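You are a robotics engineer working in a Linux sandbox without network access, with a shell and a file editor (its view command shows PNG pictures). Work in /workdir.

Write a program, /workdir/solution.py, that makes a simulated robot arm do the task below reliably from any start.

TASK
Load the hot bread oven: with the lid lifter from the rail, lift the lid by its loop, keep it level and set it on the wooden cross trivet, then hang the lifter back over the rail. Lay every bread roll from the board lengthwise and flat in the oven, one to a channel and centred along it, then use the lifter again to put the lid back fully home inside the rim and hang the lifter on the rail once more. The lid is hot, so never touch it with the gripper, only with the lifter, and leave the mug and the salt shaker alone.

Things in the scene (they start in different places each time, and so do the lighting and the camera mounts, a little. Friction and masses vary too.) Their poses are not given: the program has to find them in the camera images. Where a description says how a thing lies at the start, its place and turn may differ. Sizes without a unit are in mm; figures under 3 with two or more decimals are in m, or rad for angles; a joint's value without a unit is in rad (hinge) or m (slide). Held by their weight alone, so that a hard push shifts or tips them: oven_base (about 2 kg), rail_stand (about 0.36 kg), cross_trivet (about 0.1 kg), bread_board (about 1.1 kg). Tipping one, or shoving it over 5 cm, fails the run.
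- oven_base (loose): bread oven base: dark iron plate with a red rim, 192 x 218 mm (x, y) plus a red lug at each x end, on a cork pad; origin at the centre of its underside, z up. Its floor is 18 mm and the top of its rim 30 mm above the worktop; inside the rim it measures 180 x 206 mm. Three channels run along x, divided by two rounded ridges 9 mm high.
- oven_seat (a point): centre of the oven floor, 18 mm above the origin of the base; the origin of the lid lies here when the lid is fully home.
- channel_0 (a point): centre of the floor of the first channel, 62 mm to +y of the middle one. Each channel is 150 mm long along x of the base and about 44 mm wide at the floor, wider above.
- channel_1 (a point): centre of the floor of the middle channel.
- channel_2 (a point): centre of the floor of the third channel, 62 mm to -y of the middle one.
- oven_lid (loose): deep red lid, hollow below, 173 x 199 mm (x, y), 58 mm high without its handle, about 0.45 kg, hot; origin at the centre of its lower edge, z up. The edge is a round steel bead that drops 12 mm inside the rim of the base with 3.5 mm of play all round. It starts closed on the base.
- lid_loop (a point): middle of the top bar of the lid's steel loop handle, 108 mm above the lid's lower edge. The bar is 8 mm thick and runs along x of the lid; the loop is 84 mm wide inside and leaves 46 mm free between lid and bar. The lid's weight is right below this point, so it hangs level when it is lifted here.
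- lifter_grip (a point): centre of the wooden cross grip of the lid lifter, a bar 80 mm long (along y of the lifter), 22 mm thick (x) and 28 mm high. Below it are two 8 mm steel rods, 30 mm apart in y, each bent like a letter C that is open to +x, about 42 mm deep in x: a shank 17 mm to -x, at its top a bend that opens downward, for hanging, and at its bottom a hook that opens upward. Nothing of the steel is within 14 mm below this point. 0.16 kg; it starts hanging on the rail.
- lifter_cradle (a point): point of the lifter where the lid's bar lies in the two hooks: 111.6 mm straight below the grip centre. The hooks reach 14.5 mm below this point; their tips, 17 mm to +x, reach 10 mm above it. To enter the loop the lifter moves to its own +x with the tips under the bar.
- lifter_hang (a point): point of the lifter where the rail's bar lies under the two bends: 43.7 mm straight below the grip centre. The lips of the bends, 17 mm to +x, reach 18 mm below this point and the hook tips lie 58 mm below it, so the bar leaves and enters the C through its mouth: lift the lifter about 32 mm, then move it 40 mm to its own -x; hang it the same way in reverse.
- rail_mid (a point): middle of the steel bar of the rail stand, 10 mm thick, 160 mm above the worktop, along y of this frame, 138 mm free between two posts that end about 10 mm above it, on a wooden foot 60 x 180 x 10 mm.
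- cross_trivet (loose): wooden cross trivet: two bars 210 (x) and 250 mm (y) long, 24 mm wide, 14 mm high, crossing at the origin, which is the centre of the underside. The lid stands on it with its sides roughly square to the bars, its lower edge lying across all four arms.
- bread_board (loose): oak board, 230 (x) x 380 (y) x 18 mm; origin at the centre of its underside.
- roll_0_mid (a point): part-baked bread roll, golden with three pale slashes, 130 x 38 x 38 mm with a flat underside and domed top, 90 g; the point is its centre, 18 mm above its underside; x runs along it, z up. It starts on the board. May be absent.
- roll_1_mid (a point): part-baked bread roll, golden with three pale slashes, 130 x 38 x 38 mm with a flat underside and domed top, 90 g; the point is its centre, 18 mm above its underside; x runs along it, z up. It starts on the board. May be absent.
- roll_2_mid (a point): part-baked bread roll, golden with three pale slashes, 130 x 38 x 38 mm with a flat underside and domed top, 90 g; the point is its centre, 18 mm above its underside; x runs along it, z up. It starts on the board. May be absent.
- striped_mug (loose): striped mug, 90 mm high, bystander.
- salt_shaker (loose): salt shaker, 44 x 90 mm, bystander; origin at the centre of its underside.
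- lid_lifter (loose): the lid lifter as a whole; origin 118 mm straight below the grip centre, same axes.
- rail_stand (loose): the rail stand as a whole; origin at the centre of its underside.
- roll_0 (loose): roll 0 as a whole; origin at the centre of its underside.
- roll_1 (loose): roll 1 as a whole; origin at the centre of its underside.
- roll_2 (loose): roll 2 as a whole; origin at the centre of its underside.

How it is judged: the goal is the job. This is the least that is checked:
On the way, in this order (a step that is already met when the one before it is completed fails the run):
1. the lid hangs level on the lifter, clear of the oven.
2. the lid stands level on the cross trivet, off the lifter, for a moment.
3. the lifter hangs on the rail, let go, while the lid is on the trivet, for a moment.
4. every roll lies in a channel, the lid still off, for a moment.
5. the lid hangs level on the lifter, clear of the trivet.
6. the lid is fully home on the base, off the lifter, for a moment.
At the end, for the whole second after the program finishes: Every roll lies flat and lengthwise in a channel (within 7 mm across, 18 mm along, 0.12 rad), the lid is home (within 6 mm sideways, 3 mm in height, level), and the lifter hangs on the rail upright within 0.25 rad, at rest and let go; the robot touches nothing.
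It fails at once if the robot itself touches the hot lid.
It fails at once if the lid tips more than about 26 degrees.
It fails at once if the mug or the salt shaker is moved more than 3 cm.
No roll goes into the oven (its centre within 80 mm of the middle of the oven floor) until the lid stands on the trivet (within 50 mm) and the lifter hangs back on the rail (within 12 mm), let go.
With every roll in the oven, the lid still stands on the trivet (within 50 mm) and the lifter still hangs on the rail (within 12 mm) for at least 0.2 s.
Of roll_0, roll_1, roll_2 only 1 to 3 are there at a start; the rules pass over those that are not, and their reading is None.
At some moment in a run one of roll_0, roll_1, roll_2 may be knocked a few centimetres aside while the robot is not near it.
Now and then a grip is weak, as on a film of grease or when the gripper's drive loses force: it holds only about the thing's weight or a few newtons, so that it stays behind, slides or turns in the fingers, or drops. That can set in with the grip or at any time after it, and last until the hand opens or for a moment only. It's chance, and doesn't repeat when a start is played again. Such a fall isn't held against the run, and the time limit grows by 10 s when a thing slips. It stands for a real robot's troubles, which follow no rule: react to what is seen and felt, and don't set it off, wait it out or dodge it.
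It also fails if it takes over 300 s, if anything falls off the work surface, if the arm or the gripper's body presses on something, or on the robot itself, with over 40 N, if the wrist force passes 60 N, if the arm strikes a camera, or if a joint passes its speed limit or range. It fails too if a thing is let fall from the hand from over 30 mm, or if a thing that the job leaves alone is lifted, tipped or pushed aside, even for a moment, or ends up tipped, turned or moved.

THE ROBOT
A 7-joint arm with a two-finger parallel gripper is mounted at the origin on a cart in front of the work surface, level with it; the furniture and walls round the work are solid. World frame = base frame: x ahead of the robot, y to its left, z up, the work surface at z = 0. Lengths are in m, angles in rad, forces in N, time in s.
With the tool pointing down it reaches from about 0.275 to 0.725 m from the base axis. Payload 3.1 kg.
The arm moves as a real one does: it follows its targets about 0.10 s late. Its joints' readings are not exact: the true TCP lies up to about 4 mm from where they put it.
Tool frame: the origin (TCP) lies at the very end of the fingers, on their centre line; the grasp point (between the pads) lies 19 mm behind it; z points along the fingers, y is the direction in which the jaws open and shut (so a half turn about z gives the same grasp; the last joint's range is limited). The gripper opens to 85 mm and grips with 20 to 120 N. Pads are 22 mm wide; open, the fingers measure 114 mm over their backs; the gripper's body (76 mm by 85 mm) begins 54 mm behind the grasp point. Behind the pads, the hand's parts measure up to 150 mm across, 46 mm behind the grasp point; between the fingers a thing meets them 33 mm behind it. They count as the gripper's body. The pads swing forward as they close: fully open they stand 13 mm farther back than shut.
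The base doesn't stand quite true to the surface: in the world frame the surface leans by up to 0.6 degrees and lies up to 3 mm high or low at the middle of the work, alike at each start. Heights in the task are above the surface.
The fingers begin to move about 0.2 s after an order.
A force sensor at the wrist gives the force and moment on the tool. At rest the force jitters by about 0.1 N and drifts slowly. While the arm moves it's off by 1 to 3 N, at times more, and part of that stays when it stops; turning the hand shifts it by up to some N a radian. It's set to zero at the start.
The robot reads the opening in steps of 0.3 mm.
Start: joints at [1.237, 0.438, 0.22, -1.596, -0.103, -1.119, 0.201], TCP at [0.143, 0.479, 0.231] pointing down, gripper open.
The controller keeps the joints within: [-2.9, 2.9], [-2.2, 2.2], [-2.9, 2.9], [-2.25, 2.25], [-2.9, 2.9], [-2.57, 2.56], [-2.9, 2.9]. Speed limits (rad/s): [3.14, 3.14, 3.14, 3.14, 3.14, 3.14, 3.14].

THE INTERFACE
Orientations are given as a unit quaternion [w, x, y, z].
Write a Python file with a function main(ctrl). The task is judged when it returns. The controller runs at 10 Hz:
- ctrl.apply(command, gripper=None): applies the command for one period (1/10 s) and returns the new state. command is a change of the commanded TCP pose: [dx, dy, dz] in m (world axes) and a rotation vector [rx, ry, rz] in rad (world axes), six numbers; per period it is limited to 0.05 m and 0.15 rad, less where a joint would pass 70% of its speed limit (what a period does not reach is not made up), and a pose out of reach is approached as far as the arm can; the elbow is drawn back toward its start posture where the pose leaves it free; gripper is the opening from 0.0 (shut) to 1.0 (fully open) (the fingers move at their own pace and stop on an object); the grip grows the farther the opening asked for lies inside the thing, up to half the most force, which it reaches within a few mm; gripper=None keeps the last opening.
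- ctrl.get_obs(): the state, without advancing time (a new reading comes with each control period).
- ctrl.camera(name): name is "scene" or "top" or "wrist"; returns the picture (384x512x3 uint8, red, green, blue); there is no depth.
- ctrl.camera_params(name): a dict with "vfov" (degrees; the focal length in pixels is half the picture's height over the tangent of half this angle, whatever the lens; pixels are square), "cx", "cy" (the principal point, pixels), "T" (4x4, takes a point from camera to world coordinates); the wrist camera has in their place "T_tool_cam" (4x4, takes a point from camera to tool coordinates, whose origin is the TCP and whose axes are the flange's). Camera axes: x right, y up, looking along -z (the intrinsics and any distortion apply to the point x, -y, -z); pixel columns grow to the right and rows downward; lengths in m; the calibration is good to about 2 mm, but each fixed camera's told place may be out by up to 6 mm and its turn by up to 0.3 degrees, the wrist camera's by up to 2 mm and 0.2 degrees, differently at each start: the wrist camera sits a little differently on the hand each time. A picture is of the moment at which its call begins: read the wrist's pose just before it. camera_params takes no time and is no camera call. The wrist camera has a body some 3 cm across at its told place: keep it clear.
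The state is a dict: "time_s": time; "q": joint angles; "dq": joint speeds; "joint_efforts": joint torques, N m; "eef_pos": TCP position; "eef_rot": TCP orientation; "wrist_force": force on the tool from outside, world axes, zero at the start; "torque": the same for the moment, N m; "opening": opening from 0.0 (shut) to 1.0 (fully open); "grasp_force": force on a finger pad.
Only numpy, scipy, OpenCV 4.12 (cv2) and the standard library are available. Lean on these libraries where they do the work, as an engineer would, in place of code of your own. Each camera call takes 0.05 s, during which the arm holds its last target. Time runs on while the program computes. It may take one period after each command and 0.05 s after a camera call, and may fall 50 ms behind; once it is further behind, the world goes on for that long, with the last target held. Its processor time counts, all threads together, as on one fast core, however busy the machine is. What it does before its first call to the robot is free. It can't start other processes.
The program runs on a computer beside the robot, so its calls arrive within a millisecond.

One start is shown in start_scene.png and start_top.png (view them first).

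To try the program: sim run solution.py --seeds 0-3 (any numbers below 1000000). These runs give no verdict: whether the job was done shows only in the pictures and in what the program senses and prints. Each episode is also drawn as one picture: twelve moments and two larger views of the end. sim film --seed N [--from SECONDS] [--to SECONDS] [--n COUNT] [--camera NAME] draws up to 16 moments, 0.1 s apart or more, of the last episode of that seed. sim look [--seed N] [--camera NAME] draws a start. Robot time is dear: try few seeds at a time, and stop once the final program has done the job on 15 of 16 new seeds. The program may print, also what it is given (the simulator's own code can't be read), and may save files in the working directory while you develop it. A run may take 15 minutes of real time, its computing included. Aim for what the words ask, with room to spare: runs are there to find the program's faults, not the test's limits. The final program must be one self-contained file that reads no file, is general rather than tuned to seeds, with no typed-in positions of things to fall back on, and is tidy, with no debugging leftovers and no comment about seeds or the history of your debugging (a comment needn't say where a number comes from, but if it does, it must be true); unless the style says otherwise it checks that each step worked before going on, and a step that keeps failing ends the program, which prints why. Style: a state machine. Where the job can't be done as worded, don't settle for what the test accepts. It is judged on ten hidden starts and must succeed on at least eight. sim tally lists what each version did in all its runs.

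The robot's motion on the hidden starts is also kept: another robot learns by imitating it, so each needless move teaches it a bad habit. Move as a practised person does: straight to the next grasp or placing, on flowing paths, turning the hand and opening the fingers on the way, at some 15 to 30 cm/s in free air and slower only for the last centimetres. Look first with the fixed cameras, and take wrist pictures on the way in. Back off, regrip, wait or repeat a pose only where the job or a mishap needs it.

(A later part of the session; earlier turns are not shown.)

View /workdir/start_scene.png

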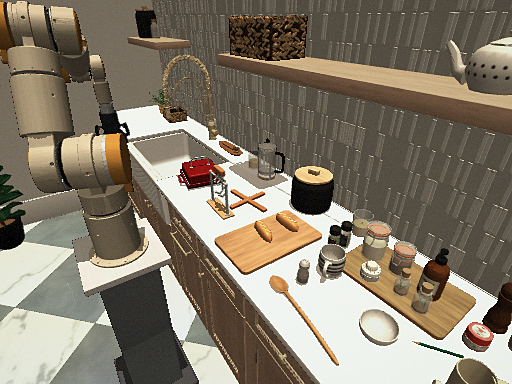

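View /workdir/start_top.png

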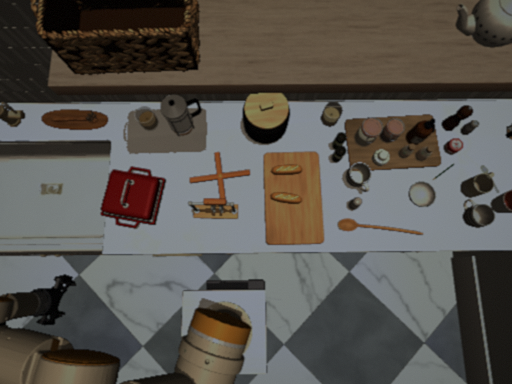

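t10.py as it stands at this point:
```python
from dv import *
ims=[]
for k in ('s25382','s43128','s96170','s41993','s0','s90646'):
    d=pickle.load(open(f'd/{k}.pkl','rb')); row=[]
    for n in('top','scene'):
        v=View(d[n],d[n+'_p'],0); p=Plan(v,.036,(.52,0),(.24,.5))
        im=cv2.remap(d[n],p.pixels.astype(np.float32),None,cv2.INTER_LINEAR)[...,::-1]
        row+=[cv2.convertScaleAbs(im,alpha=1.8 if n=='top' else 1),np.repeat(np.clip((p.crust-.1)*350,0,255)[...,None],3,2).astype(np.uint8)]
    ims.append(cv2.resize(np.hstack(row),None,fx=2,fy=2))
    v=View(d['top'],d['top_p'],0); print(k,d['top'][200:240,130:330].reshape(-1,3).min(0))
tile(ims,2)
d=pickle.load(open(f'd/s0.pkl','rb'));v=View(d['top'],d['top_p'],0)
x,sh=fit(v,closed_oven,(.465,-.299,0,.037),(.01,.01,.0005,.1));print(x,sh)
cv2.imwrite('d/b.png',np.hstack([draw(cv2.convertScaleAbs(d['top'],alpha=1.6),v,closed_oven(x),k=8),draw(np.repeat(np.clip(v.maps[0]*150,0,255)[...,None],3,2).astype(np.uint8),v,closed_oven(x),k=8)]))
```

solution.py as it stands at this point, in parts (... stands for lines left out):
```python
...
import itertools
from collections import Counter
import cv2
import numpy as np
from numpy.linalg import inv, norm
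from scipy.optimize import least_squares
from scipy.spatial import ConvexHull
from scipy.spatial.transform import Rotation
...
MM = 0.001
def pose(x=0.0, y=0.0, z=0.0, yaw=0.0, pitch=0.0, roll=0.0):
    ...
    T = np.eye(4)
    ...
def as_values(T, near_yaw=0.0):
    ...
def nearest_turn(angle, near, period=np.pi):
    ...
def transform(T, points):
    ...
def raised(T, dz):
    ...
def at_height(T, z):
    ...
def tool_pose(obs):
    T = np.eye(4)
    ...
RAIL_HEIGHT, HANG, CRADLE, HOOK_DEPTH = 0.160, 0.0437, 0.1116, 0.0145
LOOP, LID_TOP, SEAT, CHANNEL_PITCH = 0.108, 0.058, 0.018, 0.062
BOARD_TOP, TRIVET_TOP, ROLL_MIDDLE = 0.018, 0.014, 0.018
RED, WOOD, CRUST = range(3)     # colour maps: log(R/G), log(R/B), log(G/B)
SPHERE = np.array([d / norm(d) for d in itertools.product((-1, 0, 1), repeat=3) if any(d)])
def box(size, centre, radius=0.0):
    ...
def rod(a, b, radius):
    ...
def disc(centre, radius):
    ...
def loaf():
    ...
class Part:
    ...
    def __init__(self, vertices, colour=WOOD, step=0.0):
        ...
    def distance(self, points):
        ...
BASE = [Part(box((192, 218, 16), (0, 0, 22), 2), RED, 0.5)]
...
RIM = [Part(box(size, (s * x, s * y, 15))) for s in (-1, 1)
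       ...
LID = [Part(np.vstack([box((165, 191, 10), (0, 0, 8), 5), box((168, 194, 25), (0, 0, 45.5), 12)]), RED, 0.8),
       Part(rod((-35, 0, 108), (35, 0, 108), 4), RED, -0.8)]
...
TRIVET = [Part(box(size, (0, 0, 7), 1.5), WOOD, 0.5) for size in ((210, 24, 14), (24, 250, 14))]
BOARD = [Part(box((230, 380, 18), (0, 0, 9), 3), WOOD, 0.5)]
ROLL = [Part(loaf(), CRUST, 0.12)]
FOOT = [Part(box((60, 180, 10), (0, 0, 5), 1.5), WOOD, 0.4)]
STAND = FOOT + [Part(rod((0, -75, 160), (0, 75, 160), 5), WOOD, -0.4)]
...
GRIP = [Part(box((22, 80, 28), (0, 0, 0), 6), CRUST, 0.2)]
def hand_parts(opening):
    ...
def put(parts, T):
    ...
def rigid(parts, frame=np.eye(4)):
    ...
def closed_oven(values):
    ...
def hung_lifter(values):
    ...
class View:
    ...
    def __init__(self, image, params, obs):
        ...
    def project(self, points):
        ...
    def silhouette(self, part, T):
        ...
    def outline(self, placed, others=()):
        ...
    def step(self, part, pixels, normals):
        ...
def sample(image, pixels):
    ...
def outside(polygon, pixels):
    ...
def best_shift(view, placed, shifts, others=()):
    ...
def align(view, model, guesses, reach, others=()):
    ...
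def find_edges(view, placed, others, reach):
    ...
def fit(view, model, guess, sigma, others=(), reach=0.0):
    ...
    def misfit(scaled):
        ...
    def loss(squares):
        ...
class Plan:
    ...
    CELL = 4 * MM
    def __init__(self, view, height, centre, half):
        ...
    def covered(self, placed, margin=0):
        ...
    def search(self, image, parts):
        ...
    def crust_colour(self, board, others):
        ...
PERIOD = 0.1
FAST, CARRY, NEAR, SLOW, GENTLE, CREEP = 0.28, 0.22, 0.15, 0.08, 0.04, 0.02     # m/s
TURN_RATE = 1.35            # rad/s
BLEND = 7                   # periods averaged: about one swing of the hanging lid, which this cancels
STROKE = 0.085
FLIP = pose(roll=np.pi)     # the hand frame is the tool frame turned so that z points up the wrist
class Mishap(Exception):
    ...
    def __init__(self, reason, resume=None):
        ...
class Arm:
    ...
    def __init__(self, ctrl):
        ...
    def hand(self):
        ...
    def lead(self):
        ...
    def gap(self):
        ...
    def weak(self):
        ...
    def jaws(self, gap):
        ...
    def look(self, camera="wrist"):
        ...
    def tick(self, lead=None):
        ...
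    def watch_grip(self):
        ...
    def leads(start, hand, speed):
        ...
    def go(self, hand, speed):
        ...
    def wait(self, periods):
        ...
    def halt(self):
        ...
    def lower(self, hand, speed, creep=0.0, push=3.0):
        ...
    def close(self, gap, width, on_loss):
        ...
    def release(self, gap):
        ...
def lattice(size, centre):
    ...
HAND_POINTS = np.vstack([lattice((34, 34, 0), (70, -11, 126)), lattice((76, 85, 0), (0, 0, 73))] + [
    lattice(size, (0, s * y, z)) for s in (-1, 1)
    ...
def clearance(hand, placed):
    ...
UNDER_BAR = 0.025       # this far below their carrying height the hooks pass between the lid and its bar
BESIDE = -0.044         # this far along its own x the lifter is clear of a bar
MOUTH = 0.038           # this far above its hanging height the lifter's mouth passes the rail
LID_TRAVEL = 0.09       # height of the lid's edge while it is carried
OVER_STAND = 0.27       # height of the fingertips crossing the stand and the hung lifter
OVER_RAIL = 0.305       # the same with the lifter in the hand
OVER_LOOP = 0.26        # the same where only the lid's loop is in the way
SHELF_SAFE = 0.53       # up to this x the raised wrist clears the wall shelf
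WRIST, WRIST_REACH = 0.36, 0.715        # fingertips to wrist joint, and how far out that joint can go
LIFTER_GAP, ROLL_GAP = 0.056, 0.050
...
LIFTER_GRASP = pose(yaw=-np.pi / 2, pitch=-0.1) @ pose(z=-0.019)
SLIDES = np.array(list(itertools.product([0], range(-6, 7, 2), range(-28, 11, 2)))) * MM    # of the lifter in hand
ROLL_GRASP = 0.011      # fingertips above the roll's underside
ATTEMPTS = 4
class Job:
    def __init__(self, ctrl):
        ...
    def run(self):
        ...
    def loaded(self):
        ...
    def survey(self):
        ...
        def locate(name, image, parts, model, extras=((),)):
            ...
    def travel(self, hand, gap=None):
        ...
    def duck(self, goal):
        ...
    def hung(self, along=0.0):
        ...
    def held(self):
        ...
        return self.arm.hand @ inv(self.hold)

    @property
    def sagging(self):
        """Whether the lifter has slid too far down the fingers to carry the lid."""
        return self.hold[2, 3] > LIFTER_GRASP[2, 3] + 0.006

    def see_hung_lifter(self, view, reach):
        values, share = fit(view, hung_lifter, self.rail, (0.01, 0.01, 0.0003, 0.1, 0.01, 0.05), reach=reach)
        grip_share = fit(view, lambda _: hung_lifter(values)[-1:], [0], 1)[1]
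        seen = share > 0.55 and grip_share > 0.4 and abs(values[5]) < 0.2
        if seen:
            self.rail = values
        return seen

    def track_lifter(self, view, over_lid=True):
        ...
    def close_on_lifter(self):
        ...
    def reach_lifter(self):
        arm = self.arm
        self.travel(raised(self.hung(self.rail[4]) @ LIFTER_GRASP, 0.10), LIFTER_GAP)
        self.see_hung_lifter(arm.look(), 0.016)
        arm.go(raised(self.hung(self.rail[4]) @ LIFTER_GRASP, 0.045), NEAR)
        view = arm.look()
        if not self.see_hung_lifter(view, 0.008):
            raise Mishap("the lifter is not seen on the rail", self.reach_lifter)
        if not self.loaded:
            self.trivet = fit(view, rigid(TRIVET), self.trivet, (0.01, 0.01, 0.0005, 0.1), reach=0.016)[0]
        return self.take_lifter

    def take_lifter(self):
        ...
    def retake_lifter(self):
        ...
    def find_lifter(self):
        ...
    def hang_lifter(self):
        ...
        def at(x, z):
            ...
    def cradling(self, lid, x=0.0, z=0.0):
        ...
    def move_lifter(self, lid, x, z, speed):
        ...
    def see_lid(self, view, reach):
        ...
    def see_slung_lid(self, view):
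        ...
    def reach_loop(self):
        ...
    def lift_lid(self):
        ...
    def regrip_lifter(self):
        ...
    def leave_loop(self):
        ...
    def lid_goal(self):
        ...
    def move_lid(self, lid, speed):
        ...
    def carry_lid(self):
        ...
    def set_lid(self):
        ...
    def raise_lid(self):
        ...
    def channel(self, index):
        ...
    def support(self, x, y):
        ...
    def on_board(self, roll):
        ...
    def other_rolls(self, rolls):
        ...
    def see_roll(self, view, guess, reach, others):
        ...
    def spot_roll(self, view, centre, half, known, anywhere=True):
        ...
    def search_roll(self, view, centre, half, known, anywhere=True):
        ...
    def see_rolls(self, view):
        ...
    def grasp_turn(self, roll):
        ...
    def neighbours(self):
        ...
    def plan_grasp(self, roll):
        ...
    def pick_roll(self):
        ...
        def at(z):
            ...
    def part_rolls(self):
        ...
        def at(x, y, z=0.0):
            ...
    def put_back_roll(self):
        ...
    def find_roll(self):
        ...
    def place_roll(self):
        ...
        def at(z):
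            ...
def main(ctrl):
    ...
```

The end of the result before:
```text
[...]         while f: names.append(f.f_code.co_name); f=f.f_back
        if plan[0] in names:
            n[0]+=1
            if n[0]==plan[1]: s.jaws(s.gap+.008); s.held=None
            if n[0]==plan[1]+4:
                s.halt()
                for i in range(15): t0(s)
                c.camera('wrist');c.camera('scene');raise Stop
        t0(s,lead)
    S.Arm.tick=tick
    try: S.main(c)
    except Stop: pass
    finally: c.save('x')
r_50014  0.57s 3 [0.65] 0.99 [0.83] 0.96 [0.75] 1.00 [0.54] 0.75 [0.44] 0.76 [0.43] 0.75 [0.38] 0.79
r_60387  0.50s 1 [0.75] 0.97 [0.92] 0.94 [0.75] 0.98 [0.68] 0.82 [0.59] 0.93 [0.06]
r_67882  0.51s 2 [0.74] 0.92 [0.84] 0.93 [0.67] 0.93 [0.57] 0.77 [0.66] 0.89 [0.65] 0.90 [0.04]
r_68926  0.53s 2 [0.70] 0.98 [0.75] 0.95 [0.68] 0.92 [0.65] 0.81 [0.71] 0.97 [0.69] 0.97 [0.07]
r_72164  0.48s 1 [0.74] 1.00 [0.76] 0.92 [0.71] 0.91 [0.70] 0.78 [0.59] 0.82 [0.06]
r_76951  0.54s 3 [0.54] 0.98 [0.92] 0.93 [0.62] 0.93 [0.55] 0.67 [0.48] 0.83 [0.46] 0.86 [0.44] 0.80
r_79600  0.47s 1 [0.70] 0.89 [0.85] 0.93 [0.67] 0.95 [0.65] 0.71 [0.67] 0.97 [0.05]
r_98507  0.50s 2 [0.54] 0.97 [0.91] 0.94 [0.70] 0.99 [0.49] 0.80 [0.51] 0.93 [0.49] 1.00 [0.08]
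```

```bash
cd /workdir && cat > t10.py <<'EOF'
from solution import *
import pickle,glob,time
np.set_printoptions(precision=1,suppress=True,linewidth=250)
for f in sorted(glob.glob('d/r_*.pkl')):
    d=pickle.load(open(f,'rb')); out=[]; hung=[]
    for i,(n,o,im,p) in enumerate(d['pics']):
        if n!='wrist': continue
        v=View(im,p,o)
        if abs(o['opening']*85-21)<1.5:
            lifter=tool_pose(o)@FLIP@inv(LIFTER_GRASP); t=time.time()
            shift,_=best_shift(v,put(GRIP,lifter),SLIDES@lifter[:3,:3].T)
            off,sh=fit(v,rigid(GRIP,lifter),np.r_[shift@lifter[:3,:3],0,0,0],(0.002,0.005,0.01,MM,MM,0.03))
            out.append('%.0f/%d'%(off[2]*1e3,sh*10))
        for nn in d['notes']:
            if nn[0]=='fit' and nn[2]==i and nn[3]=='see_hung_lifter' and len(nn[5])==6 and nn[1]<4:
                g=nn[5].copy(); g[2]=0
                val,sh=fit(v,hung_lifter,g,(0.01,0.01,0.0003,0.1,0.01,0.05),reach=.016)
                hung.append('%.2f/%.2f'%(sh,fit(v,lambda _:hung_lifter(val)[-1:],[0],1)[1]))
    print(f[4:9],*out,'|',*hung)
print(time.time()-t)
EOF
python3 t10.py
```

```text
04451 5/7 5/7 5/9 6/9 7/10 6/10 -1/10 -9/5 |
05457 7/4 6/7 7/10 9/10 8/10 | 0.71/0.00 0.65/0.67
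06963 3/9 4/9 3/10 4/9 4/9 4/10 4/9 2/7 1/8 1/8 1/9 1/10 2/9 2/10 2/10 -0/8 | 0.89/0.25 0.84/0.83
08526 3/8 3/8 3/10 2/10 3/9 3/10 3/9 3/9 2/6 2/8 2/8 1/9 1/10 2/9 2/9 2/10 2/10 16/6 | 0.90/0.00 0.73/0.78
17040 4/9 -0/10 -0/9 1/10 1/10 0/10 1/10 0/9 2/9 -1/8 4/8 4/8 6/9 4/9 6/9 6/9 5/10 6/9 14/7 | 0.81/0.04 0.83/0.97
17452 1/9 3/8 4/9 4/9 5/10 4/9 5/10 3/7 3/8 3/8 5/9 4/10 5/10 5/10 4/9 1/8 | 0.90/0.00 0.90/0.96
18239 2/9 3/9 3/10 4/10 5/10 5/10 4/9 4/10 2/8 | 0.92/0.00 0.74/0.91
21117 3/8 3/8 4/10 4/10 5/10 4/10 4/9 3/7 1/8 1/8 5/9 2/9 4/9 4/9 4/9 1/8 | 0.83/0.12 0.67/0.81
22364 7/5 7/5 7/7 7/10 8/10 8/10 8/9 7/10 -20/3 8/5 7/5 6/8 7/10 7/9 7/10 3/10 3/10 13/6 | 0.72/0.00 0.85/0.99
26144 3/7 3/7 4/10 4/10 5/10 5/10 5/10 0/5 | 0.84/0.00 0.61/0.66
46846 6/5 6/7 6/9 6/10 8/10 8/10 8/10 8/10 8/10 8/10 8/10 8/10 8/10 9/9 | 0.72/0.17 0.75/0.68
48010 5/6 4/5 3/9 4/10 4/10 4/10 4/10 3/6 1/6 1/6 0/9 0/10 2/9 1/10 1/10 -1/5 | 0.89/0.00 0.66/0.69
50014 2/9 2/10 3/10 3/10 3/10 3/10 3/10 1/9 -0/9 -0/9 0/10 -0/9 1/9 1/9 1/10 -1/9 | 0.82/0.00 0.82/0.96
60387 2/9 -0/9 1/10 2/10 2/10 2/10 2/9 1/8 0/9 1/9 3/10 2/10 4/10 3/9 3/10 -1/8 | 0.72/0.17 0.79/0.93
67882 4/6 3/6 3/8 3/10 3/10 4/10 3/10 3/9 1/3 1/6 2/6 1/9 1/10 -1/9 -0/10 -1/10 -1/9 17/6 | 0.96/0.00 0.77/0.82
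68926 4/9 3/9 4/10 3/10 4/9 4/10 4/9 3/8 -0/8 -0/8 1/9 0/10 2/9 1/10 2/10 -1/7 | 0.87/0.42 0.89/0.97
72164 3/9 3/9 3/10 2/10 3/10 3/10 3/10 3/9 -0/9 1/9 0/10 0/10 1/10 1/10 1/10 -1/8 | 0.79/0.17 0.81/0.96
76951 2/9 2/8 3/10 4/10 4/10 4/10 4/10 4/10 3/7 1/8 1/8 2/9 2/10 3/10 3/10 3/10 3/10 10/6 | 0.80/0.08 0.87/0.95
79600 5/9 4/9 4/10 4/10 5/10 5/10 5/9 4/5 -0/9 -0/9 0/9 -0/10 1/9 0/10 1/10 -1/7 | 0.75/0.08 0.78/0.86
98507 1/8 1/8 1/10 1/10 4/9 4/10 4/10 2/4 2/8 2/8 3/9 2/10 -1/10 -1/10 -0/10 -3/6 | 0.34/0.00 0.33/0.46 0.70/0.92
0.02821803092956543
```

```bash
cd /workdir && python3 show.py r_04451 f | grep -v genexpr; python3 show.py r_04451 l 11.5 17 | grep -v '\->' | cut -c1-120; python3 show.py r_98507 f 0 5;  python3 show.py r_98507 p 1 5; cp d/a.png d/b.png; python3 show.py r_04451 p 6 20
```

View /workdir/d/a.png

View /workdir/d/b.png

```text
11.58 [ 608.8  160.3  287.4   17.7 -102.1    3.9] [-0.5  0.6 -5.7] [ 0.06  0.15 -0.01] 20.9 65.9
11.68 [ 617.5  142.9  287.3   16.  -102.1    3.7] [-0.7 -0.4 -6.2] [ 0.04  0.16 -0.  ] 20.9 65.9
11.78 [ 623.7  124.3  287.3   14.1 -102.2    3.5] [ 0.5  0.7 -6.3] [0.05 0.17 0.  ] 20.9 65.9
11.88 [ 627.9  103.9  287.4   12.5 -102.5    1.1] [-1.3  0.9 -4.9] [0.01 0.23 0.01] 20.9 65.9
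11.98 [ 630.4   82.2  286.8   11.3 -101.1   -1.9] [ 1.7 -1.3 -5.1] [-0.04 -0.13 -0.02] 20.9 65.8
12.08 [628.7  62.2 284.3   9.9 -95.4  -0.4] [-0.5  0.2 -7.6] [ 0.02  0.41 -0.02] 20.9 65.9
12.18 [628.3  42.8 283.2   6.8 -96.9  -1. ] [-0.5 -0.5 -4.9] [-0.11  0.17 -0.  ] 20.9 65.8
12.28 [627.7  27.3 280.7   4.3 -98.8  -0.6] [-0.3 -0.6 -5.8] [-0.13  0.19 -0.02] 20.9 65.8
12.38 [626.7  15.5 276.3   3.3 -98.8  -0.5] [-0.4 -0.7 -5.9] [-0.11  0.26 -0.  ] 20.9 65.8
12.48 [ 626.3    6.9  271.4    2.7 -100.4   -0.3] [-1.1 -0.3 -5.7] [-0.08  0.25 -0.02] 20.9 65.8
12.58 [ 626.4    1.2  266.6    2.3 -104.    -0.5] [-0.2  0.  -6. ] [-0.06  0.21 -0.01] 20.9 65.8
12.68 [ 626.8   -1.4  260.5    1.9 -106.7   -0.3] [-0.5 -0.7 -4.3] [-0.07  0.17  0.  ] 20.9 65.8
12.78 [ 626.1   -0.6  250.4    3.6 -102.8    1.4] [-0.8 -0.1 -5.7] [0.01 0.23 0.  ] 20.9 65.8
12.88 [625.3  -0.2 241.1   4.6 -98.9   2.7] [-0.2 -0.2 -6.1] [-0.03  0.23 -0.01] 20.9 65.8
12.98 [625.3  -0.  234.    3.2 -98.2   3.4] [-0.2 -0.3 -5.9] [0.05 0.25 0.01] 20.9 65.8
13.08 [625.7  -0.9 228.4   3.2 -99.    1.4] [-0.6  0.6 -5.9] [ 0.01  0.19 -0.  ] 20.9 65.8
13.18 [625.8  -1.7 223.4   2.3 -99.2   0.4] [-0.5  0.4 -5.7] [ 0.01  0.21 -0.01] 20.9 65.8
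13.28 [625.9  -2.4 219.    1.8 -99.5  -0.4] [-0.1  0.5 -5.7] [-0.02  0.23  0.01] 20.9 65.8
13.38 [ 626.7   -2.9  215.3    1.5 -101.7   -1.1] [-0.3  0.3 -1.3] [-0.02  0.08  0.01] 20.9 66.5
13.48 [ 626.5   -2.7  210.7    1.6 -101.2   -0.9] [-0.8 -0.3 -1.5] [-0.01  0.12  0.01] 20.9 66.5
13.58 [ 626.1   -2.6  205.7    1.8 -100.1   -0.8] [-1.2 -0.2 -1.5] [-0.    0.13  0.  ] 20.9 66.5
13.68 [626.   -2.6 200.9   1.9 -99.5  -0.7] [-0.1 -0.2 -1.8] [-0.01  0.12 -0.  ] 20.9 66.5
13.83 [625.6  -2.6 195.8   2.2 -98.3  -0.5] [-0.4 -0.  -1.8] [0.02 0.16 0.  ] 20.9 66.5
13.93 [ 626.3   -3.6  193.1    1.7 -100.5   -0.3] [-0.4  0.4 -1.4] [0.01 0.1  0.01] 20.9 66.5
14.03 [625.9  -6.  189.6   0.2 -99.3  -0.2] [-0.5  0.3 -1.6] [0.   0.11 0.01] 20.9 66.5
14.13 [625.8  -9.7 187.    0.8 -99.1  -0.5] [-0.6  0.3 -1.7] [0.03 0.12 0.  ] 20.9 66.5
14.23 [625.8 -14.5 185.2   0.8 -99.3  -1. ] [-0.6  0.2 -1. ] [0.01 0.12 0.  ] 20.9 66.5
14.33 [625.7 -20.6 184.1   0.5 -99.4  -1.6] [-0.7  0.  -1.4] [0.01 0.12 0.01] 20.9 66.5
14.43 [625.5 -27.5 183.8  -0.1 -99.3  -2.1] [-0.8  0.1 -2. ] [-0.04  0.16 -0.01] 20.9 66.5
14.53 [624.2 -32.6 183.7   2.  -94.6  -0.9] [-0.8  0.4 -2.5] [0.   0.13 0.  ] 20.9 66.4
14.63 [623.1 -37.4 189.7   3.1 -89.2  -0.9] [-0.7  0.1 -3.1] [-0.02  0.17 -0.01] 20.9 66.4
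14.73 [625.8 -41.7 204.4   8.7 -97.5  -2.3] [-0.7  0.1 -1.4] [-0.02  0.08  0.  ] 20.9 66.4
14.83 [ 625.6  -44.4  218.    29.4 -101.8   -3.1] [-0.1 -0.  -1.3] [-0.02  0.09 -0.  ] 20.9 66.5
14.93 [ 623.   -45.6  229.1   66.6 -101.6   -2.6] [-0.5 -0.3 -1.8] [-0.02  0.11  0.01] 20.9 66.5
15.03 [ 619.4  -46.   240.   121.  -101.2   -2.6] [-0.4 -1.  -1.8] [-0.03  0.16 -0.01] 20.9 66.5
15.13 [ 616.9  -45.3  252.1  192.8 -106.2   -3.2] [-0.2 -0.3 -1.3] [-0.02  0.11 -0.01] 20.9 66.5
15.23 [ 612.6  -44.3  260.6  282.6 -110.    -5. ] [-0.4  0.1 -1.1] [-0.04  0.08 -0.01] 20.9 66.5
15.33 [ 605.2  -43.   263.6  390.5 -108.2   -5.6] [ 0.4 -0.4 -1.6] [-0.05  0.06 -0.  ] 20.9 66.5
15.43 [ 595.7  -41.8  263.4  510.8 -102.9   -4.6] [-0.7 -0.6 -0.7] [-0.07  0.11  0.  ] 20.9 66.5
15.53 [586.7 -40.6 263.1 633.6 -99.7  -3.6] [-0.5  0.3 -1.6] [-0.09  0.12 -0.  ] 20.9 66.5
15.63 [578.8 -39.2 263.2 757.  -99.1  -3.6] [-0.5 -0.4 -1.9] [-0.09  0.11  0.  ] 20.9 66.5
15.73 [571.4 -37.6 263.3 880.4 -99.8  -4.7] [-0.   0.6 -2.4] [-0.11  0.08 -0.  ] 20.9 66.5
15.83 [ 564.7  -36.   263.3 1003.9 -101.1   -7.1] [ 0.2 -0.5 -1.8] [-0.11  0.08  0.  ] 20.9 66.5
15.93 [ 557.6  -34.5  263.2 1122.4 -101.1   -8.9] [ 0.1 -0.  -0.8] [-0.12  0.07 -0.01] 20.9 66.5
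16.03 [ 550.8  -33.3  261.6 1225.8  -99.8   -8.6] [-0.3 -0.4 -1.4] [-0.12  0.03 -0.  ] 20.9 66.5
16.13 [ 543.5  -32.5  258.  1311.9  -97.    -4. ] [-1.  -0.3 -1.8] [-0.13  0.07 -0.01] 20.9 66.5
16.23 [ 538.8  -31.7  252.9 1380.5  -96.5   -3. ] [ 0.1  0.5 -1.7] [-0.12  0.    0.01] 20.9 66.5
16.38 [ 535.5  -30.1  247.  1439.3  -97.4   -5.4] [ 0.7 -0.1 -0.9] [-0.14 -0.02 -0.01] 20.9 66.5
16.48 [ 533.5  -30.   242.1 1467.4  -98.4   -8.7] [ 0.1  0.4 -1.5] [-0.07 -0.01 -0.01] 20.9 66.4
16.58 [ 529.   -31.2  234.1 1479.6  -98.1   -6.1] [ 0.1 -0.4 -1.8] [-0.16 -0.   -0.01] 20.9 66.5
16.68 [ 523.8  -29.5  225.1 1484.6  -99.6   -0.6] [ 0.6 -0.1 -1.5] [-0.13 -0.03  0.01] 20.9 66.4
16.78 [ 518.5  -27.5  218.6 1488.8 -100.7    2.6] [ 0.2  0.1 -1.5] [-0.13 -0.02  0.01] 20.9 66.4
16.88 [ 511.4  -25.8  212.1 1491.3 -102.6    9. ] [ 0.7  0.  -2.5] [-0.12 -0.02  0.01] 20.9 66.4
16.98 [ 504.2  -25.2  210.6 1493.1 -102.1    8.9] [ 0.  -0.1 -1.1] [-0.14 -0.01 -0.01] 20.9 66.4
  0.0 p0 survey:472 [ 0.4754  0.3041  0.     -0.1385] d [  -8.6   -7.9    0.  -138.5] 0.8
  0.0 p0 survey:476 [ 0.5239 -0.2928 -0.0002 -1.4494] d [ 3.9 -0.8 -0.2 16.7] 0.94
  0.0 p0 survey:476 [ 0.6117  0.0599 -0.      0.0172] d [ 3.7 -0.1 -0.  17.2] 0.99
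  0.0 p0 survey:476 [ 0.4476  0.061  -0.      0.1682] d [-0.4  1.  -0.  63.5] 0.45
  0.0 p0 <genexpr>:479 [ 0.452   0.062  -0.      0.1235 -0.024   0.    ] d [  4.4   1.   -0.  -44.6   0.    0. ] 0.23
  0.0 p0 <genexpr>:479 [0.4582 0.064  0.     0.0581 0.0056 0.0008] d [  10.6    3.1    0.  -110.1    5.6    0.8] 0.25
  0.0 p0 <genexpr>:479 [ 0.4578  0.0623 -0.      0.0711  0.0203  0.0003] d [ 10.2   1.3   0.  -97.1  -3.7   0.3] 0.27
  0.0 p0 survey:485 [ 0.5221 -0.3053  0.018  -1.5509] d [-1.9  2.7 -0.  19.9] 0.93
  0.0 p0 survey:485 [ 0.4023 -0.2864  0.018  -1.4132] d [-1.7  5.6 -0.  52.9] 1.0
  0.0 p0 survey:485 [ 0.6539 -0.367   0.018   0.2169] d [-14.1 -11.   -0.  -97.3] 0.54
  2.7 p1 see_hung_lifter:525 [ 0.4668  0.0645  0.0004 -0.0505  0.0203  0.0003] d [   9.     2.1    0.4 -121.6    0.     0. ] 0.34
  3.2 p2 see_hung_lifter:525 [ 0.4674  0.0632 -0.0002 -0.0062  0.015   0.0145] d [  9.6   0.9  -0.2 -77.2  -5.3  14.2] 0.33
  3.5 p3 see_hung_lifter:525 [ 0.4687  0.0626 -0.0011 -0.0793  0.0153  0.0061] d [  10.9    0.3   -1.1 -150.4   -5.     5.8] 0.68
  4.0 p4 see_hung_lifter:525 [ 0.4687  0.0625 -0.0007 -0.0789  0.0155  0.0063] d [-0.1 -0.1  0.4  0.5  0.1  0.2] 0.72
  4.0 p4 take_lifter:551 [ 0.6137  0.0597 -0.0006  0.0267] d [ 2.  -0.1 -0.5  9.5] 0.98
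```

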